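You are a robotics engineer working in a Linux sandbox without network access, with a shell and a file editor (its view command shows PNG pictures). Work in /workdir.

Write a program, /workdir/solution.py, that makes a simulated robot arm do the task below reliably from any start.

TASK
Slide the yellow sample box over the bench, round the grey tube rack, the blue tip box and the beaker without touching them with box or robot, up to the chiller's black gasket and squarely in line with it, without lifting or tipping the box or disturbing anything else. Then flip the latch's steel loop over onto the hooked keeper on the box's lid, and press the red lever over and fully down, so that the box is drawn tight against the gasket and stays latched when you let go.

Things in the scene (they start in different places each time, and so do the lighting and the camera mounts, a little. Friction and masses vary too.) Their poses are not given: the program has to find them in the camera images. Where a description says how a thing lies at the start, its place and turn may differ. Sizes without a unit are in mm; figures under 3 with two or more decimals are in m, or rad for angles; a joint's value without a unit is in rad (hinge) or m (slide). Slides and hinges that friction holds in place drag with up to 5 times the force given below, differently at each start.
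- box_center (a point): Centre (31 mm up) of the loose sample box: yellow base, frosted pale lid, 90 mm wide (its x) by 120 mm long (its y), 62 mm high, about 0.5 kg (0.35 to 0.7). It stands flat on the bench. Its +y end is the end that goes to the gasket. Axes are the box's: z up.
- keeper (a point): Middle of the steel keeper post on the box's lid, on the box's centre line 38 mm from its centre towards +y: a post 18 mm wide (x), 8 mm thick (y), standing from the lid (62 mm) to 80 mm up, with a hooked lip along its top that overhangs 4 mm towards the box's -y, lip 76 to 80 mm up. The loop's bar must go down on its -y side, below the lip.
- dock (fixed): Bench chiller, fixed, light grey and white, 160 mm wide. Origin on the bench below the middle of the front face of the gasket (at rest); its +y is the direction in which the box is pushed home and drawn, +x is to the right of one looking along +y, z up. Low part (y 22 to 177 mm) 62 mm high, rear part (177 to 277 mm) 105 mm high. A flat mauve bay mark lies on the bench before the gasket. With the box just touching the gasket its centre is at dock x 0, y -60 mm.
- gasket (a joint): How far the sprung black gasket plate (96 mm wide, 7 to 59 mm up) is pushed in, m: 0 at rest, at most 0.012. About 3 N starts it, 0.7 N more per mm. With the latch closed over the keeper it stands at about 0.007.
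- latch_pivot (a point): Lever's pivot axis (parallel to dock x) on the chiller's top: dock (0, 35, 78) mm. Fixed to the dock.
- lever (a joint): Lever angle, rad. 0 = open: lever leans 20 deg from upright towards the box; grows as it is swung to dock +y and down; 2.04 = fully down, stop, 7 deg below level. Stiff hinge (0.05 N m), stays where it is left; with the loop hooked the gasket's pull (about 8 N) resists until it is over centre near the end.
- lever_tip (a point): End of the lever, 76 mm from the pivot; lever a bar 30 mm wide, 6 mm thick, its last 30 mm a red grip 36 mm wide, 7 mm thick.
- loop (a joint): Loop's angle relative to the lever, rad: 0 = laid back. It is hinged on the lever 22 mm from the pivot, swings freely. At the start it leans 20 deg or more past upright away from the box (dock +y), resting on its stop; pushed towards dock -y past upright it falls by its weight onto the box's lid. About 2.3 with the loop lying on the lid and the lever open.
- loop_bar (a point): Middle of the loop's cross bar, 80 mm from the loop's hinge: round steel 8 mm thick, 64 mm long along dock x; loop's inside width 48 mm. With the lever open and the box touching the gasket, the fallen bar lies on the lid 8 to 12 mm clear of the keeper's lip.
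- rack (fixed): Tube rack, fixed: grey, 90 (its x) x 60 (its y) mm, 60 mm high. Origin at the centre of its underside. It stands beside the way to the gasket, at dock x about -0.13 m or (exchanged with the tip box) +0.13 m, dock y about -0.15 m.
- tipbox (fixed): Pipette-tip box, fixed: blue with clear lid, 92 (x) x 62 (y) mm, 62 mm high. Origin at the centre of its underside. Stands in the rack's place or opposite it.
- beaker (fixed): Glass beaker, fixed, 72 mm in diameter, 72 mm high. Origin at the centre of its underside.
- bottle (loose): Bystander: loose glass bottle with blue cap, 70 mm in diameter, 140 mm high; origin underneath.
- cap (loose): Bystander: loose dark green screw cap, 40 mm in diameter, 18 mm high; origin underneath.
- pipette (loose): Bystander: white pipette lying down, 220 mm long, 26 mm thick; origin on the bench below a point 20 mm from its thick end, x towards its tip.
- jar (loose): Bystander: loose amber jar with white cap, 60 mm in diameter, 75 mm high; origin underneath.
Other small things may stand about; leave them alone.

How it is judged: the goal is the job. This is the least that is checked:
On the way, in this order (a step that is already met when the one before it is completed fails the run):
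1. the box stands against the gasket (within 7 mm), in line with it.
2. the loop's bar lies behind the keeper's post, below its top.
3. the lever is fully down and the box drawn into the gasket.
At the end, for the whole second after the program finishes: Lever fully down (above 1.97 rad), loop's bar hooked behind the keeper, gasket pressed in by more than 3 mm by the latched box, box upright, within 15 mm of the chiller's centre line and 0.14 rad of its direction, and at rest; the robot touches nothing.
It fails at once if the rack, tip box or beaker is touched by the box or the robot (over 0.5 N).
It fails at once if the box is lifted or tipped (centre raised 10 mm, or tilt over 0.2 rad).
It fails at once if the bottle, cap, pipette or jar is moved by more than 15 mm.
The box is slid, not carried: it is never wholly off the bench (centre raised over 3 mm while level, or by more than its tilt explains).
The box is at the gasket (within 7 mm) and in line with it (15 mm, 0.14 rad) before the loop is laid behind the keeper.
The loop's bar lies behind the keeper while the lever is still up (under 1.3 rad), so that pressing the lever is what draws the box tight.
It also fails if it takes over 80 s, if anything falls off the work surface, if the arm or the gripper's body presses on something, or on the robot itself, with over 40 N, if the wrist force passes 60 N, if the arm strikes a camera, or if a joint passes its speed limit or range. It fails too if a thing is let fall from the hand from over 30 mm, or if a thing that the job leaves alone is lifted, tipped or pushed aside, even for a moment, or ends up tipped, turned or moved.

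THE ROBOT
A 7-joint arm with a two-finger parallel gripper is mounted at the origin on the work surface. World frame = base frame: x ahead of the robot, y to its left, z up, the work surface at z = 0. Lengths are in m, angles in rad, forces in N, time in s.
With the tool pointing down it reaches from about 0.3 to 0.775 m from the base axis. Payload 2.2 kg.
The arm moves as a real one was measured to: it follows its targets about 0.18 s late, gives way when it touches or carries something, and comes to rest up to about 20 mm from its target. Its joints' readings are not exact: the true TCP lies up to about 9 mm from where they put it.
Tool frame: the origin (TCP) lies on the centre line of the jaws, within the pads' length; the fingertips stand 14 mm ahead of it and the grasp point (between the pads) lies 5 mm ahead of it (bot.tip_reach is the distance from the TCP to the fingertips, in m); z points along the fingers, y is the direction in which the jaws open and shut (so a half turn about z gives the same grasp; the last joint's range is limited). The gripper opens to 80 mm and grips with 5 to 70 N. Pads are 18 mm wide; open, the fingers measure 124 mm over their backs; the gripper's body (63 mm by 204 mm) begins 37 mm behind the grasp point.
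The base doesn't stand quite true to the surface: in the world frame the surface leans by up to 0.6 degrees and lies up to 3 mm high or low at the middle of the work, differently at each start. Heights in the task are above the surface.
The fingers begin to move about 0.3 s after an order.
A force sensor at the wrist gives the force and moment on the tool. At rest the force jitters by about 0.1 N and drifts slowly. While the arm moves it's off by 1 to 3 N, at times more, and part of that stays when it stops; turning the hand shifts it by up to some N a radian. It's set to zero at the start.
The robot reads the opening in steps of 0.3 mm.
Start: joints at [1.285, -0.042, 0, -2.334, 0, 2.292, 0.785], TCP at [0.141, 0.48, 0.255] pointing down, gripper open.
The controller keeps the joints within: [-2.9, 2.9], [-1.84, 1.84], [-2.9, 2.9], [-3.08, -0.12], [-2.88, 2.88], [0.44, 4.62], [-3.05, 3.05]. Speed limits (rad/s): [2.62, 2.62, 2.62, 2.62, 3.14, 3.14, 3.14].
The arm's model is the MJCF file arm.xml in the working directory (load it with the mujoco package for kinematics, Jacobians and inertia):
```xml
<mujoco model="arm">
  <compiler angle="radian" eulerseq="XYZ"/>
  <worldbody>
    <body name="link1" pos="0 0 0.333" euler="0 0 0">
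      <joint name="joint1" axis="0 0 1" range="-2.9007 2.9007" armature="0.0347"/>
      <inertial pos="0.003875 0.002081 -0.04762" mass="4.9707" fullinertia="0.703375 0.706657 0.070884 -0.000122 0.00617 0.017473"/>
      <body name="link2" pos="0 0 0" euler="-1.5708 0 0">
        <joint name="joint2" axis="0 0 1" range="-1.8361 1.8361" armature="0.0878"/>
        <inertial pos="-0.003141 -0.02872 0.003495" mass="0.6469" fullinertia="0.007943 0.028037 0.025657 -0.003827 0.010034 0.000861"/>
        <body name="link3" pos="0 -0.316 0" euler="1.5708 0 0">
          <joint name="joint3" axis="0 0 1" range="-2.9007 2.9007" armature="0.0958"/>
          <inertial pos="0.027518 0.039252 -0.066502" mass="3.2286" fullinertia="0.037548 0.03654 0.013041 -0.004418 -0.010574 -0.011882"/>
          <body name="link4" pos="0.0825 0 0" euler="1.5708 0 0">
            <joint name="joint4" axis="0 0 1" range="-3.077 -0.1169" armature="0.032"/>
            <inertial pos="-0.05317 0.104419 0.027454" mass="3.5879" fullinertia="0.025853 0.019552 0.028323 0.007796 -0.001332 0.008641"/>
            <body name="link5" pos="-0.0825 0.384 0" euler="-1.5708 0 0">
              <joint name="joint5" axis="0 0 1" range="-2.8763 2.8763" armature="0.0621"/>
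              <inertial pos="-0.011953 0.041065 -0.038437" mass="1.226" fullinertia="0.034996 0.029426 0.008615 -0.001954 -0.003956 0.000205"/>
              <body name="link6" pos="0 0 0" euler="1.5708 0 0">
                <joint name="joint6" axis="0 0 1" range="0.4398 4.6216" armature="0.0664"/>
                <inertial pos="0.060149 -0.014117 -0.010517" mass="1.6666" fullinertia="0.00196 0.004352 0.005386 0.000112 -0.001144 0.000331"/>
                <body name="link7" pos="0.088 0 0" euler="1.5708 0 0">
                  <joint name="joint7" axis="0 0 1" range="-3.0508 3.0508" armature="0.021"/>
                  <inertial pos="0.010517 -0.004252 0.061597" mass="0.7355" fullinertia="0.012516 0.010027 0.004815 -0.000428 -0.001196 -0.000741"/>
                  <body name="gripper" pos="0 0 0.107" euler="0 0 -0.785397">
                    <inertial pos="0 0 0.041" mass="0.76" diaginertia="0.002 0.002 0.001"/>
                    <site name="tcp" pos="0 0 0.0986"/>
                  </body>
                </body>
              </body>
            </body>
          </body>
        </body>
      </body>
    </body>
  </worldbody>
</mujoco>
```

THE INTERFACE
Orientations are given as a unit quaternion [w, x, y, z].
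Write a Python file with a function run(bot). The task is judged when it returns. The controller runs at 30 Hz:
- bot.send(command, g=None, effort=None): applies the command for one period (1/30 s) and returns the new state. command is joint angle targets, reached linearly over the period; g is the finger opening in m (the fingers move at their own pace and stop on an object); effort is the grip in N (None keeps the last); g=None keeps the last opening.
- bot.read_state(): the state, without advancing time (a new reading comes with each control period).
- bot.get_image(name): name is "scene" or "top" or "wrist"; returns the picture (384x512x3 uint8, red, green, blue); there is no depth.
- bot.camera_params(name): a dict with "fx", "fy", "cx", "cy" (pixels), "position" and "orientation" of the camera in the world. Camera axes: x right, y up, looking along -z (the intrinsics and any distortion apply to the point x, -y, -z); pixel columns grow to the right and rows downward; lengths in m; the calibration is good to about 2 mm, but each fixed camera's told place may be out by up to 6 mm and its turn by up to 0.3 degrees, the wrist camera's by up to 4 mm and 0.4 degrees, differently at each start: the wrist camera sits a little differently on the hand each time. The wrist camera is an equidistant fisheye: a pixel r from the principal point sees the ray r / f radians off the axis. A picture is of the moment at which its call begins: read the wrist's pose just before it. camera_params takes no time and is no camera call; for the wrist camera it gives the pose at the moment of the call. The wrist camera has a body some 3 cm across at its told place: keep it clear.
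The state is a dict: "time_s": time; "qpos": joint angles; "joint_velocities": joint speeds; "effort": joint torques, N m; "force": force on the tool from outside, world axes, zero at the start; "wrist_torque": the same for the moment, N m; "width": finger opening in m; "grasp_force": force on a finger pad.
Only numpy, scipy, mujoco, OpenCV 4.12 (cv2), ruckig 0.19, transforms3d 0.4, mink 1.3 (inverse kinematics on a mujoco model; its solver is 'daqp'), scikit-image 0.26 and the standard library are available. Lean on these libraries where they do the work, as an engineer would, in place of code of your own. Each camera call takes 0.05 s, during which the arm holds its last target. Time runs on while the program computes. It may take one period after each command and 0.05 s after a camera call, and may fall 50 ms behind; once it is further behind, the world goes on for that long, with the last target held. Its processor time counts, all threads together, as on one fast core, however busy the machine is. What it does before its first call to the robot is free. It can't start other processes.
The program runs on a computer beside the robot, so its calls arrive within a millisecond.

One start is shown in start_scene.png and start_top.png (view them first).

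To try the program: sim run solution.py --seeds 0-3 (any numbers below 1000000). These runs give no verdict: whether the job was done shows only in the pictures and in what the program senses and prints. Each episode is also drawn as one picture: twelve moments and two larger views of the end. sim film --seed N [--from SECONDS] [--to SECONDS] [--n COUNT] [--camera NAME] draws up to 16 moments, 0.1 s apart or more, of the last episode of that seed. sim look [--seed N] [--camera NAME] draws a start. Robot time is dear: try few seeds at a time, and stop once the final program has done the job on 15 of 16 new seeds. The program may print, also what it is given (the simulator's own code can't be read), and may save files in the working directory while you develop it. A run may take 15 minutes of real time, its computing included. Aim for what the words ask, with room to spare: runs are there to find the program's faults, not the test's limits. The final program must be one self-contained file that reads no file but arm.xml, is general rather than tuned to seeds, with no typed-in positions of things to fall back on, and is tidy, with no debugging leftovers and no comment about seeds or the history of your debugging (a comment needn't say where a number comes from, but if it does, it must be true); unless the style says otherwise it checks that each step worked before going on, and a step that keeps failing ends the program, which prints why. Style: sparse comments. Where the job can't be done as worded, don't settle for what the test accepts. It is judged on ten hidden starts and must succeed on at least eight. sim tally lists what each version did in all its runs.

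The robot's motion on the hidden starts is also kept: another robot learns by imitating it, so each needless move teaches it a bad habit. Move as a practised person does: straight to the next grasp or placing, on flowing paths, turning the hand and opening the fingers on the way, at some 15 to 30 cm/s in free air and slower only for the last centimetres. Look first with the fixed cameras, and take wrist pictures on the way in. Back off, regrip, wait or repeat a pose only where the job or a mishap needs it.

View /workdir/start_scene.png

View /workdir/start_top.png

```bash
cd /workdir; ls -la; sim --help; nproc; python -V; python -c "import matplotlib; print(matplotlib.__version__)"
```

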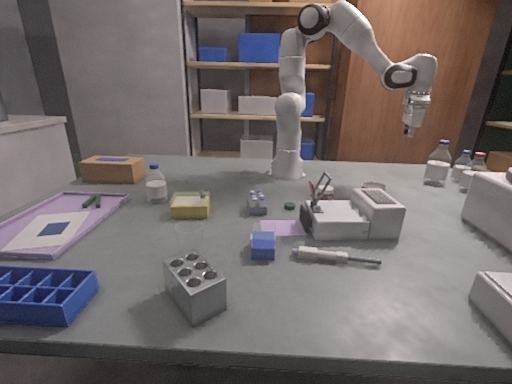

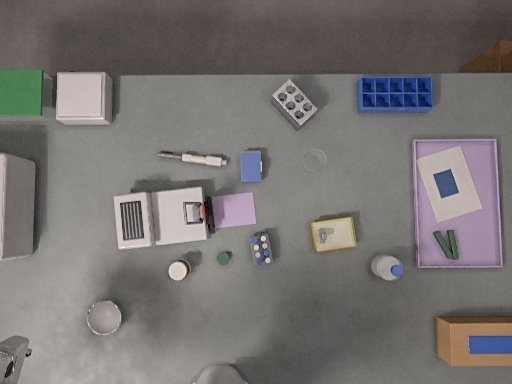

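```text
total 516
drwxr-xr-x  3 agent agent   4096 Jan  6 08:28 .
drwxr-xr-x 23 root  root    4096 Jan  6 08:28 ..
-rw-r--r--  1 agent agent   2541 Jan  1  1970 arm.xml
drwxr-xr-x  2 agent agent   4096 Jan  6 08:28 pics
-rw-r--r--  1 agent agent 254464 Jan  1  1970 start_scene.png
-rw-r--r--  1 agent agent 251023 Jan  1  1970 start_top.png
usage: sim [-h] {run,look,film,tally} ...

positional arguments:
  {run,look,film,tally}

options:
  -h, --help            show this help message and exit
4
Python 3.13.15
Traceback (most recent call last):
  File "<string>", line 1, in <module>
    import matplotlib; print(matplotlib.__version__)
    ^^^^^^^^^^^^^^^^^
ModuleNotFoundError: No module named 'matplotlib'
```

```bash
cd /workdir; for c in run look film tally; do sim $c --help; done; ls pics; cat arm.xml | head -5; pip list 2>/dev/null
```

```bash
cd /workdir; python -c "
import cv2
a=cv2.imread('start_top.png');b=cv2.imread('start_scene.png')
cv2.imwrite('/tmp/a.png',cv2.resize(a[120:320,100:420],None,fx=4,fy=4,interpolation=cv2.INTER_CUBIC))
cv2.imwrite('/tmp/b.png',cv2.resize(b[140:300,130:430],None,fx=4,fy=4,interpolation=cv2.INTER_CUBIC))
"
```

View /tmp/a.png

View /tmp/b.png

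```text
usage: sim run [-h] [--seeds SEEDS] [--film] program

positional arguments:
  program

options:
  -h, --help     show this help message and exit
  --seeds SEEDS
  --film
usage: sim look [-h] [--seed SEED] [--camera CAMERA]

options:
  -h, --help       show this help message and exit
  --seed SEED
  --camera CAMERA
usage: sim film [-h] [--seed SEED] [--from START] [--to STOP] [--n N]
                [--camera CAMERA]

options:
  -h, --help       show this help message and exit
  --seed SEED
  --from START
  --to STOP
  --n N
  --camera CAMERA
usage: sim tally [-h] [program]

positional arguments:
  program

options:
  -h, --help  show this help message and exit
<mujoco model="arm">
  <compiler angle="radian" eulerseq="XYZ"/>
  <worldbody>
    <body name="link1" pos="0 0 0.333" euler="0 0 0">
      <joint name="joint1" axis="0 0 1" range="-2.9007 2.9007" armature="0.0347"/>
```

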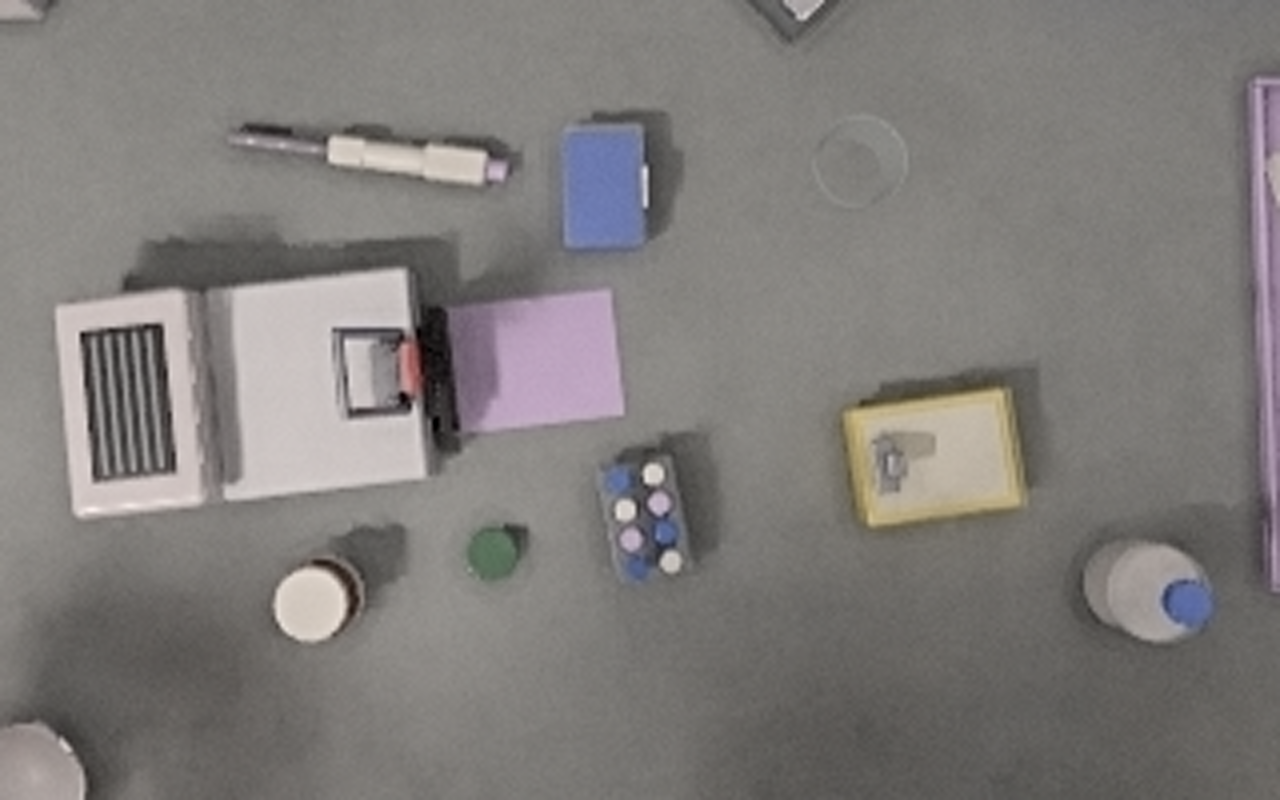

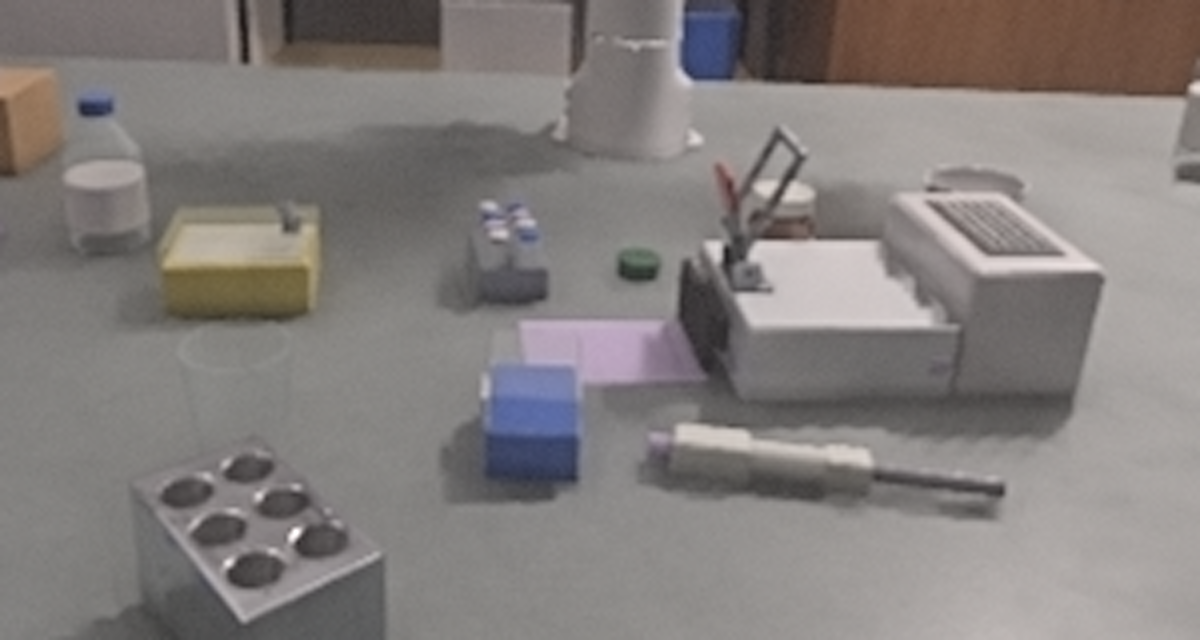

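```bash
cd /workdir; time sim look --seed 1 --camera top; sim look --seed 1; sim look --seed 1 --camera wrist; ls -la pics
```

```text
picture: /workdir/pics/look_1.png
picture: /workdir/pics/look_2.png
picture: /workdir/pics/look_3.png
total 728
drwxr-xr-x 2 agent agent   4096 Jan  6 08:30 .
drwxr-xr-x 3 agent agent   4096 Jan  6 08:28 ..
-rw-r--r-- 1 agent agent 249003 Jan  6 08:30 look_1.png
-rw-r--r-- 1 agent agent 262653 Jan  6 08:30 look_2.png
-rw-r--r-- 1 agent agent 219740 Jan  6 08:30 look_3.png

real	0m1.994s
user	0m0.029s
sys	0m0.004s
```

```bash
cd /workdir; mkdir -p looks; for s in $(seq 0 23); do for c in top scene; do f=$(sim look --seed $s --camera $c | sed 's/picture: //'); mv $f looks/${c}_$s.png; done; done; python -c "
import cv2,numpy as np
ims=[cv2.imread(f'looks/top_{s}.png') for s in range(24)]
for k in range(2):
  cv2.imwrite(f'/tmp/m{k}.png',np.vstack([np.hstack(ims[k*12+i*3:k*12+i*3+3]) for i in range(4)]))
"
```

View /tmp/m0.png

View /tmp/m1.png

View /workdir/pics/look_3.png

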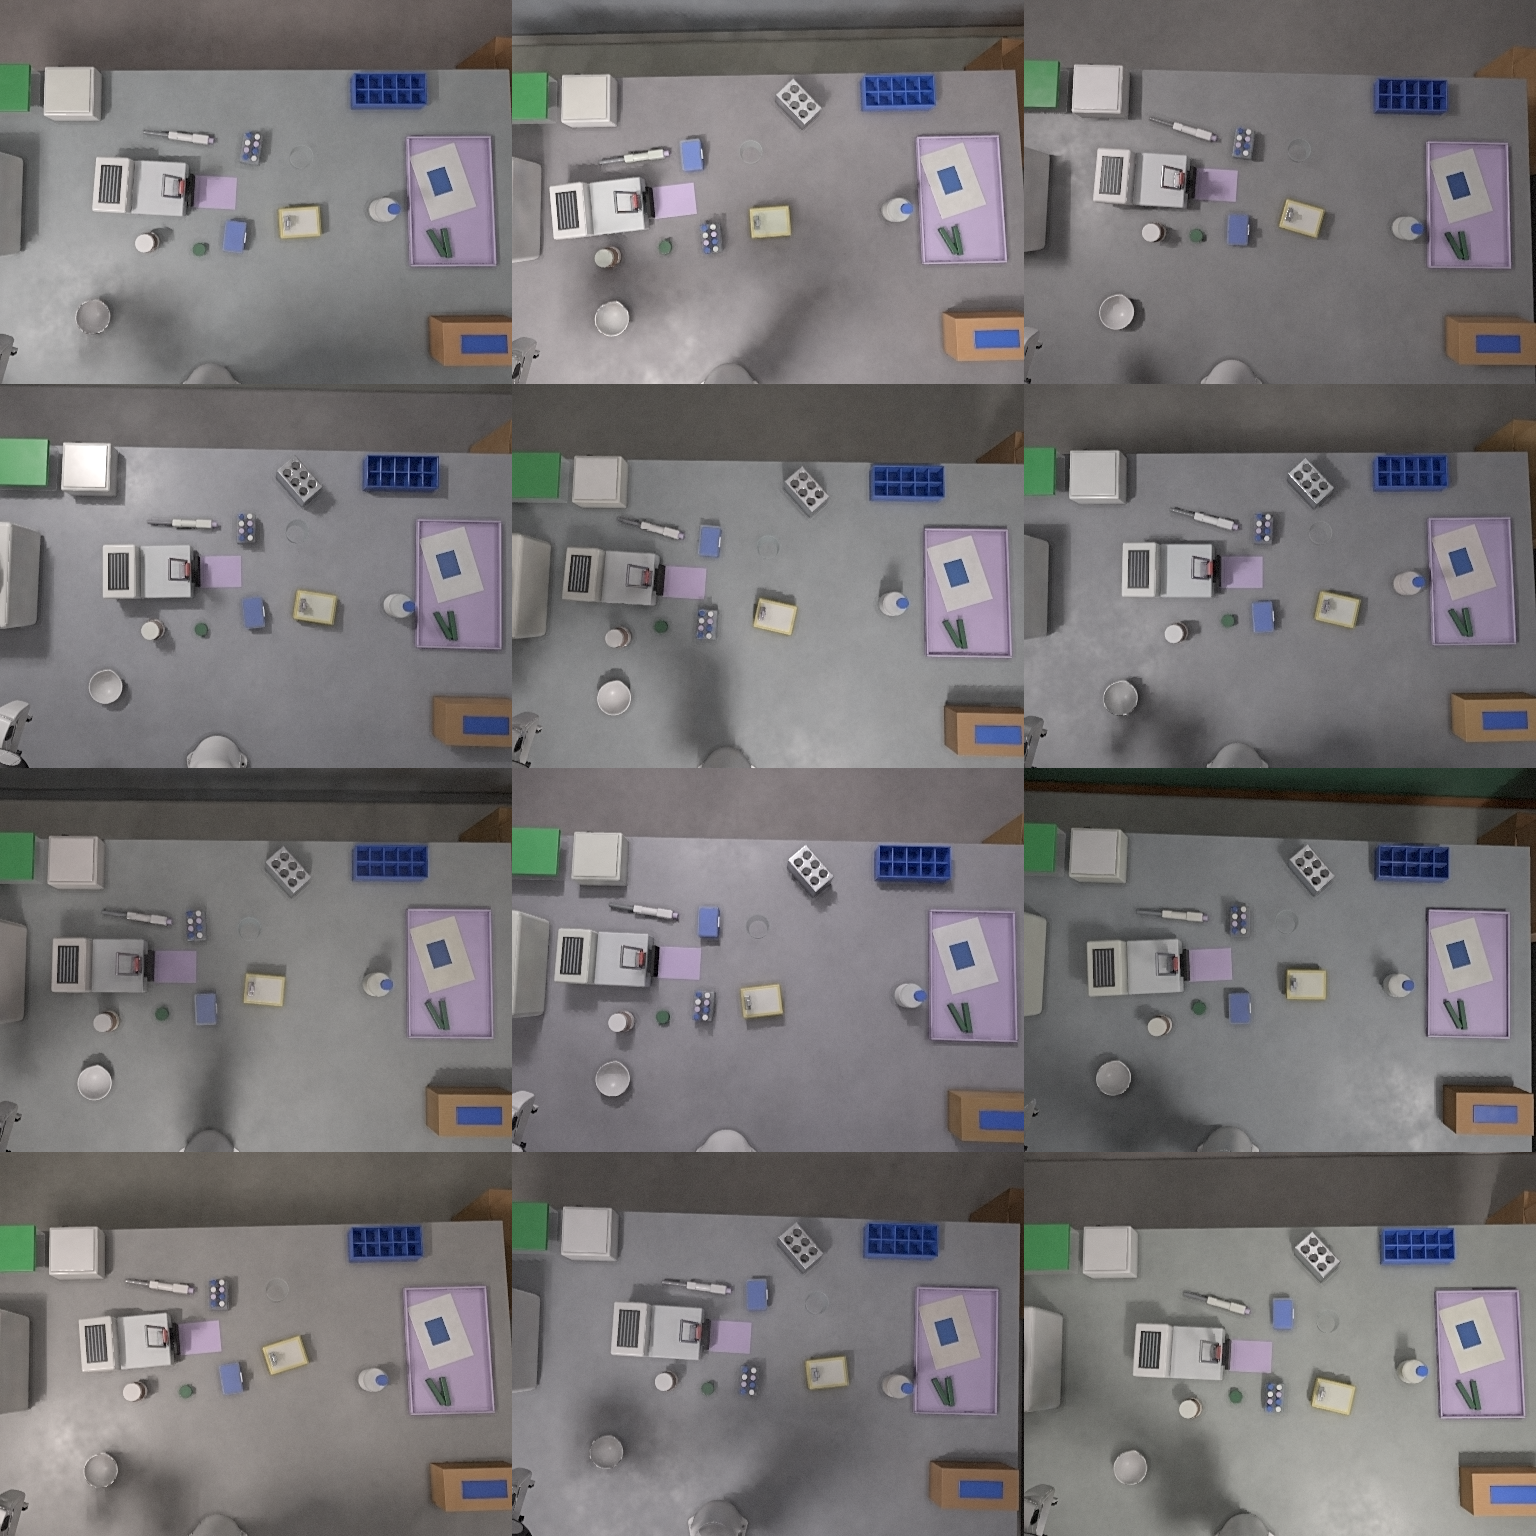

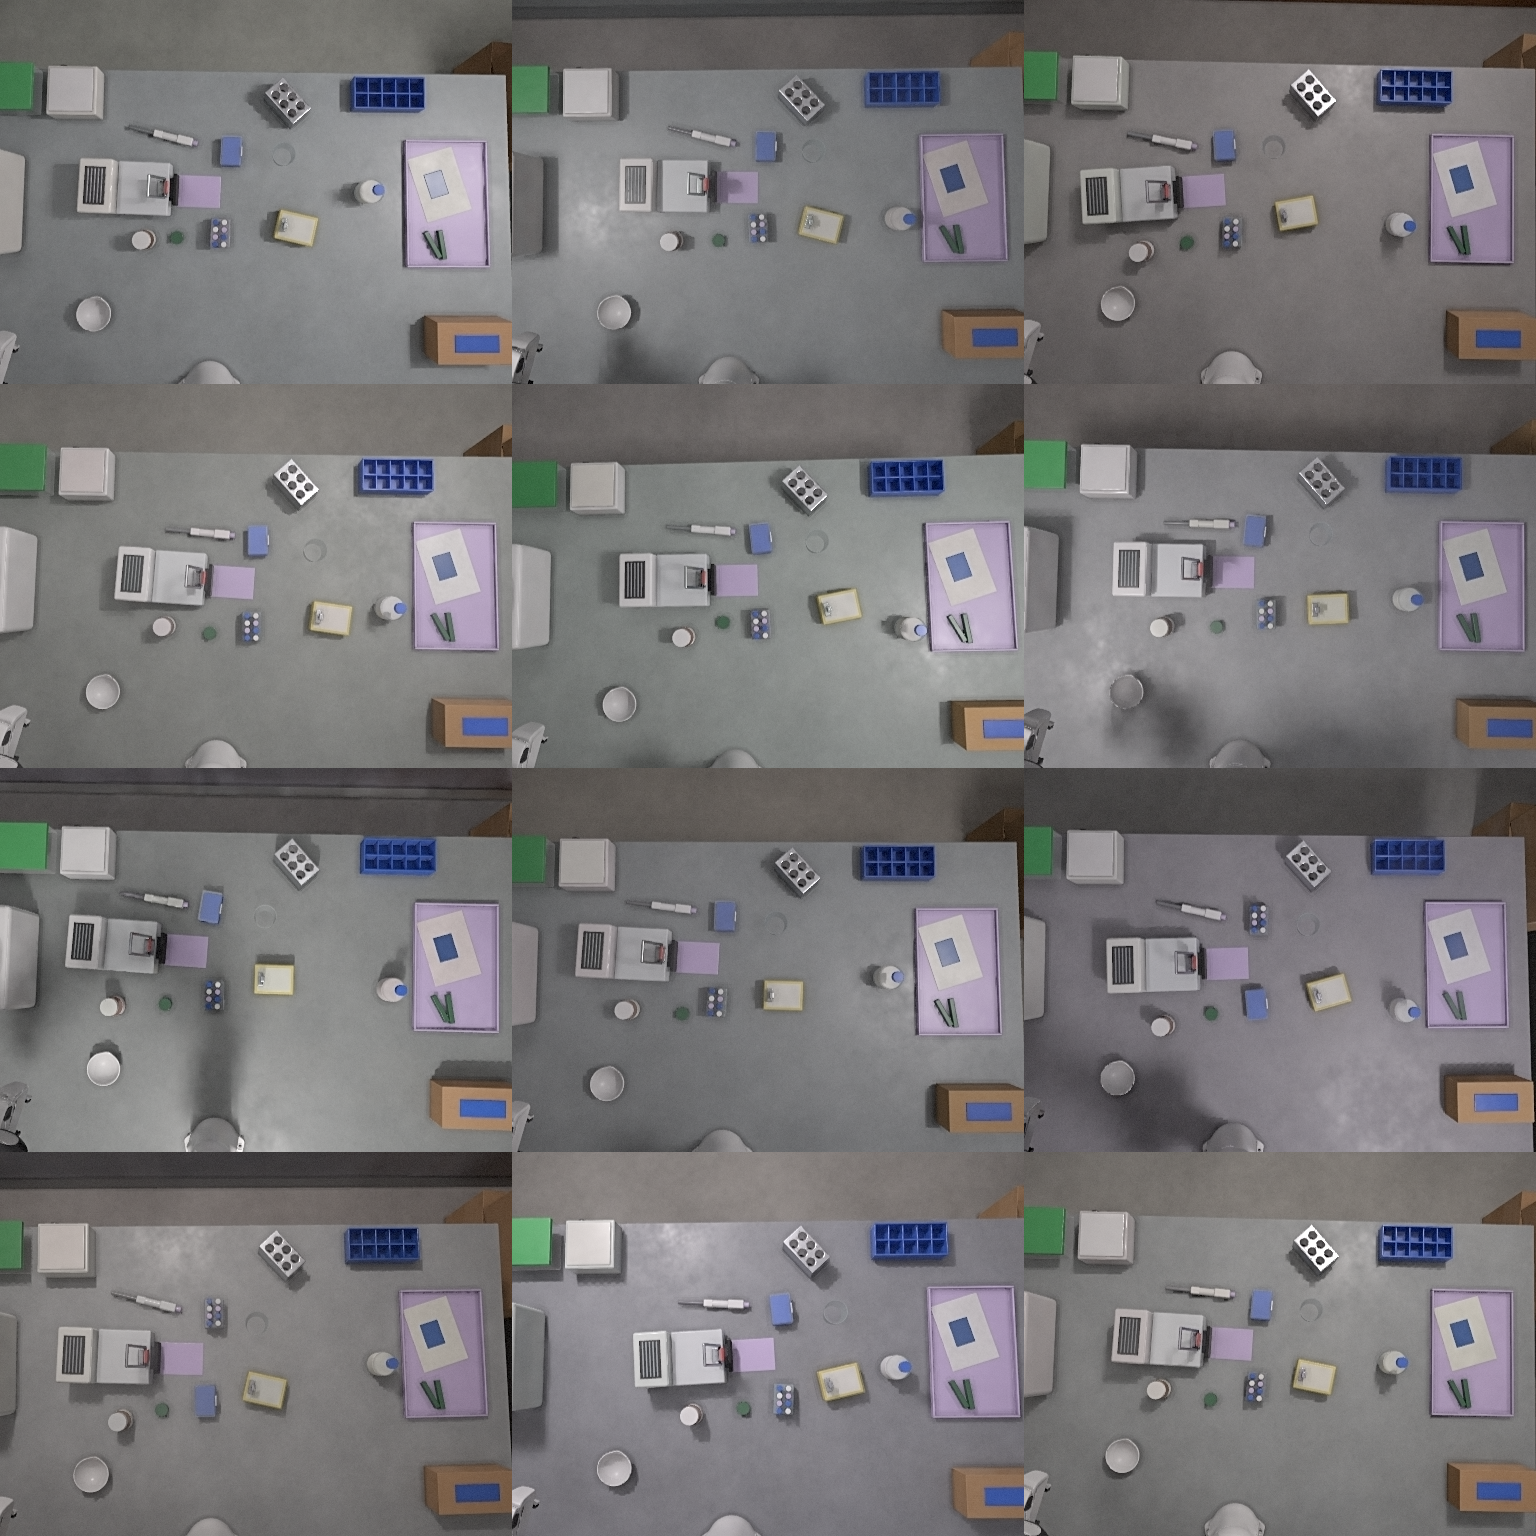

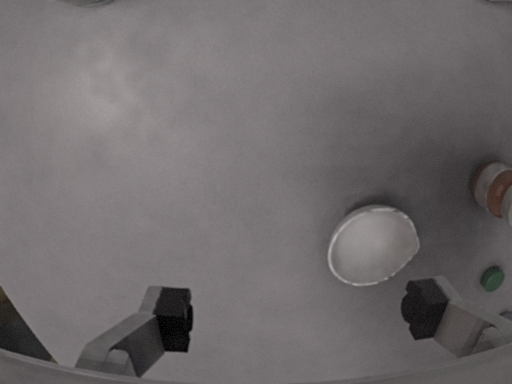

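```bash
cd /workdir; mkdir -p data; cat > probe.py <<'E'
import numpy as np, mujoco, pickle, time
m=mujoco.MjModel.from_xml_path('arm.xml'); d=mujoco.MjData(m)
def fk(q):
    d.qpos[:]=q; mujoco.mj_kinematics(m,d); mujoco.mj_comPos(m,d)
    return d.site_xpos[0].copy(), d.site_xmat[0].reshape(3,3).copy()
def ik(p,R,q):
    from scipy.spatial.transform import Rotation as Ro
    q=q.copy()
    for _ in range(5):
        a,B=fk(q); J=np.zeros((6,7)); mujoco.mj_jacSite(m,d,J[:3],J[3:],0)
        e=np.r_[p-a,Ro.from_matrix(R@B.T).as_rotvec()]
        q+=J.T@np.linalg.solve(J@J.T+1e-5*np.eye(6),e)
    return q
def run(bot):
    from scipy.spatial.transform import Rotation as Ro, Slerp
    L={'st':[],'im':[]}
    def snap(n):
        s=bot.read_state(); c=bot.camera_params(n); L['im'].append((n,s,c,bot.get_image(n)))
    for n in ('top','scene','wrist'): snap(n); print(n,L['im'][-1][2])
    s=bot.read_state(); print(s, bot.tip_reach)
    q=np.array(s['qpos']); p,R=fk(q); print(p,R)
    def go(p1,R1,T,hold,g=None):
        nonlocal q,p,R
        sl=Slerp([0,1],Ro.from_matrix([R,R1])); n=int(T*30)
        for i in range(1,n+int(hold*30)+1):
            u=min(1,i/n); u=u**3*(10-15*u+6*u*u)
            q=ik(p+(p1-p)*u,sl(u).as_matrix(),q)
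            L['st'].append((q.copy(),bot.send(q,g)))
        p,R=p1,R1; snap('wrist')
    Rd=np.array([[0,1,0],[1,0,0],[0,0,-1.]])
    go(np.array([.5,.1,.28]),Rd,2.5,.7)
    go(np.array([.5,-.1,.24]),Rd,1.5,.7,.04)
    go(np.array([.43,-.2,.19]),Ro.from_rotvec([.4,0,0]).as_matrix()@Rd,1.2,.7,0.)
    go(np.array([.43,-.17,.19]),R,1.5,.5)
    go(np.array([.46,-.17,.19]),R,1.5,.5)
    go(np.array([.46,-.17,.16]),R,1.5,.5,.08)
    snap('top');snap('scene')
    pickle.dump(L,open('data/probe.pkl','wb'))
E
sim run probe.py --seeds 0
```

```text
seed 0: ran (15.15 s)
  peaks (forces smoothed over 0.04 s; joint_speed as a share of its limit): {'wrist_N': 1.13, 'joint_speed': 0.38}
  printed:
    top {'fx': 406.048051742439, 'fy': 406.048051742439, 'cx': 249.49126339742, 'cy': 193.28993006648108, 'position': array([ 0.50552767, -0.12266462,  1.26486172]), 'orientation': array([-0.70407816, -0.02441952,  0.0221943 ,  0.70935537])}
    scene {'fx': 276.9301603279956, 'fy': 276.9301603279956, 'cx': 257.9736384144926, 'cy': 192.8898632625544, 'position': array([ 1.31423045, -0.07379025,  0.43507817]), 'orientation': array([0.57242132, 0.38534534, 0.39657277, 0.60545259])}
    wrist {'fx': 331.30036139060417, 'fy': 331.30036139060417, 'cx': 248.11734725688873, 'cy': 186.24157999880794, 'position': array([0.14082571, 0.55952994, 0.33108713]), 'orientation': array([ 0.9730574 , -0.1813191 ,  0.02585813, -0.14005012])}
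    {'time_s': 0.15, 'qpos': array([ 1.28490487e+00, -3.65864670e-02,  1.01076377e-04, -2.33419622e+00,
           -3.55954748e-06,  2.29260551e+00,  7.85395014e-01]), 'joint_velocities': array([-5.69911832e-04, -7.64172199e-04,  7.58265596e-04, -8.97074561e-05,
            4.31487846e-04, -6.95735679e-04, -5.48620268e-05]), 'effort': array([ -0.04677822, -27.71188833,  -0.08499535,  21.10923711,
             0.46959946,   2.39341492,   0.04062015]), 'force': array([-0.00553889,  0.06297217, -0.0598171 ]), 'wrist_torque': array([ 0.00809146, -0.00118032,  0.00158018]), 'grasp_force': 0.0, 'width': 0.08064} 0.0136
    [0.14085321 0.47937321 0.25225552] [[ 2.81907973e-01  9.59440411e-01 -1.41170052e-03]
     [ 9.59428399e-01 -2.81911508e-01 -4.80096893e-03]
     [-5.00421822e-03 -9.94148057e-07 -9.99987479e-01]]
seed 0 drawn, picture: /workdir/pics/film_1_0.png
1 run
```

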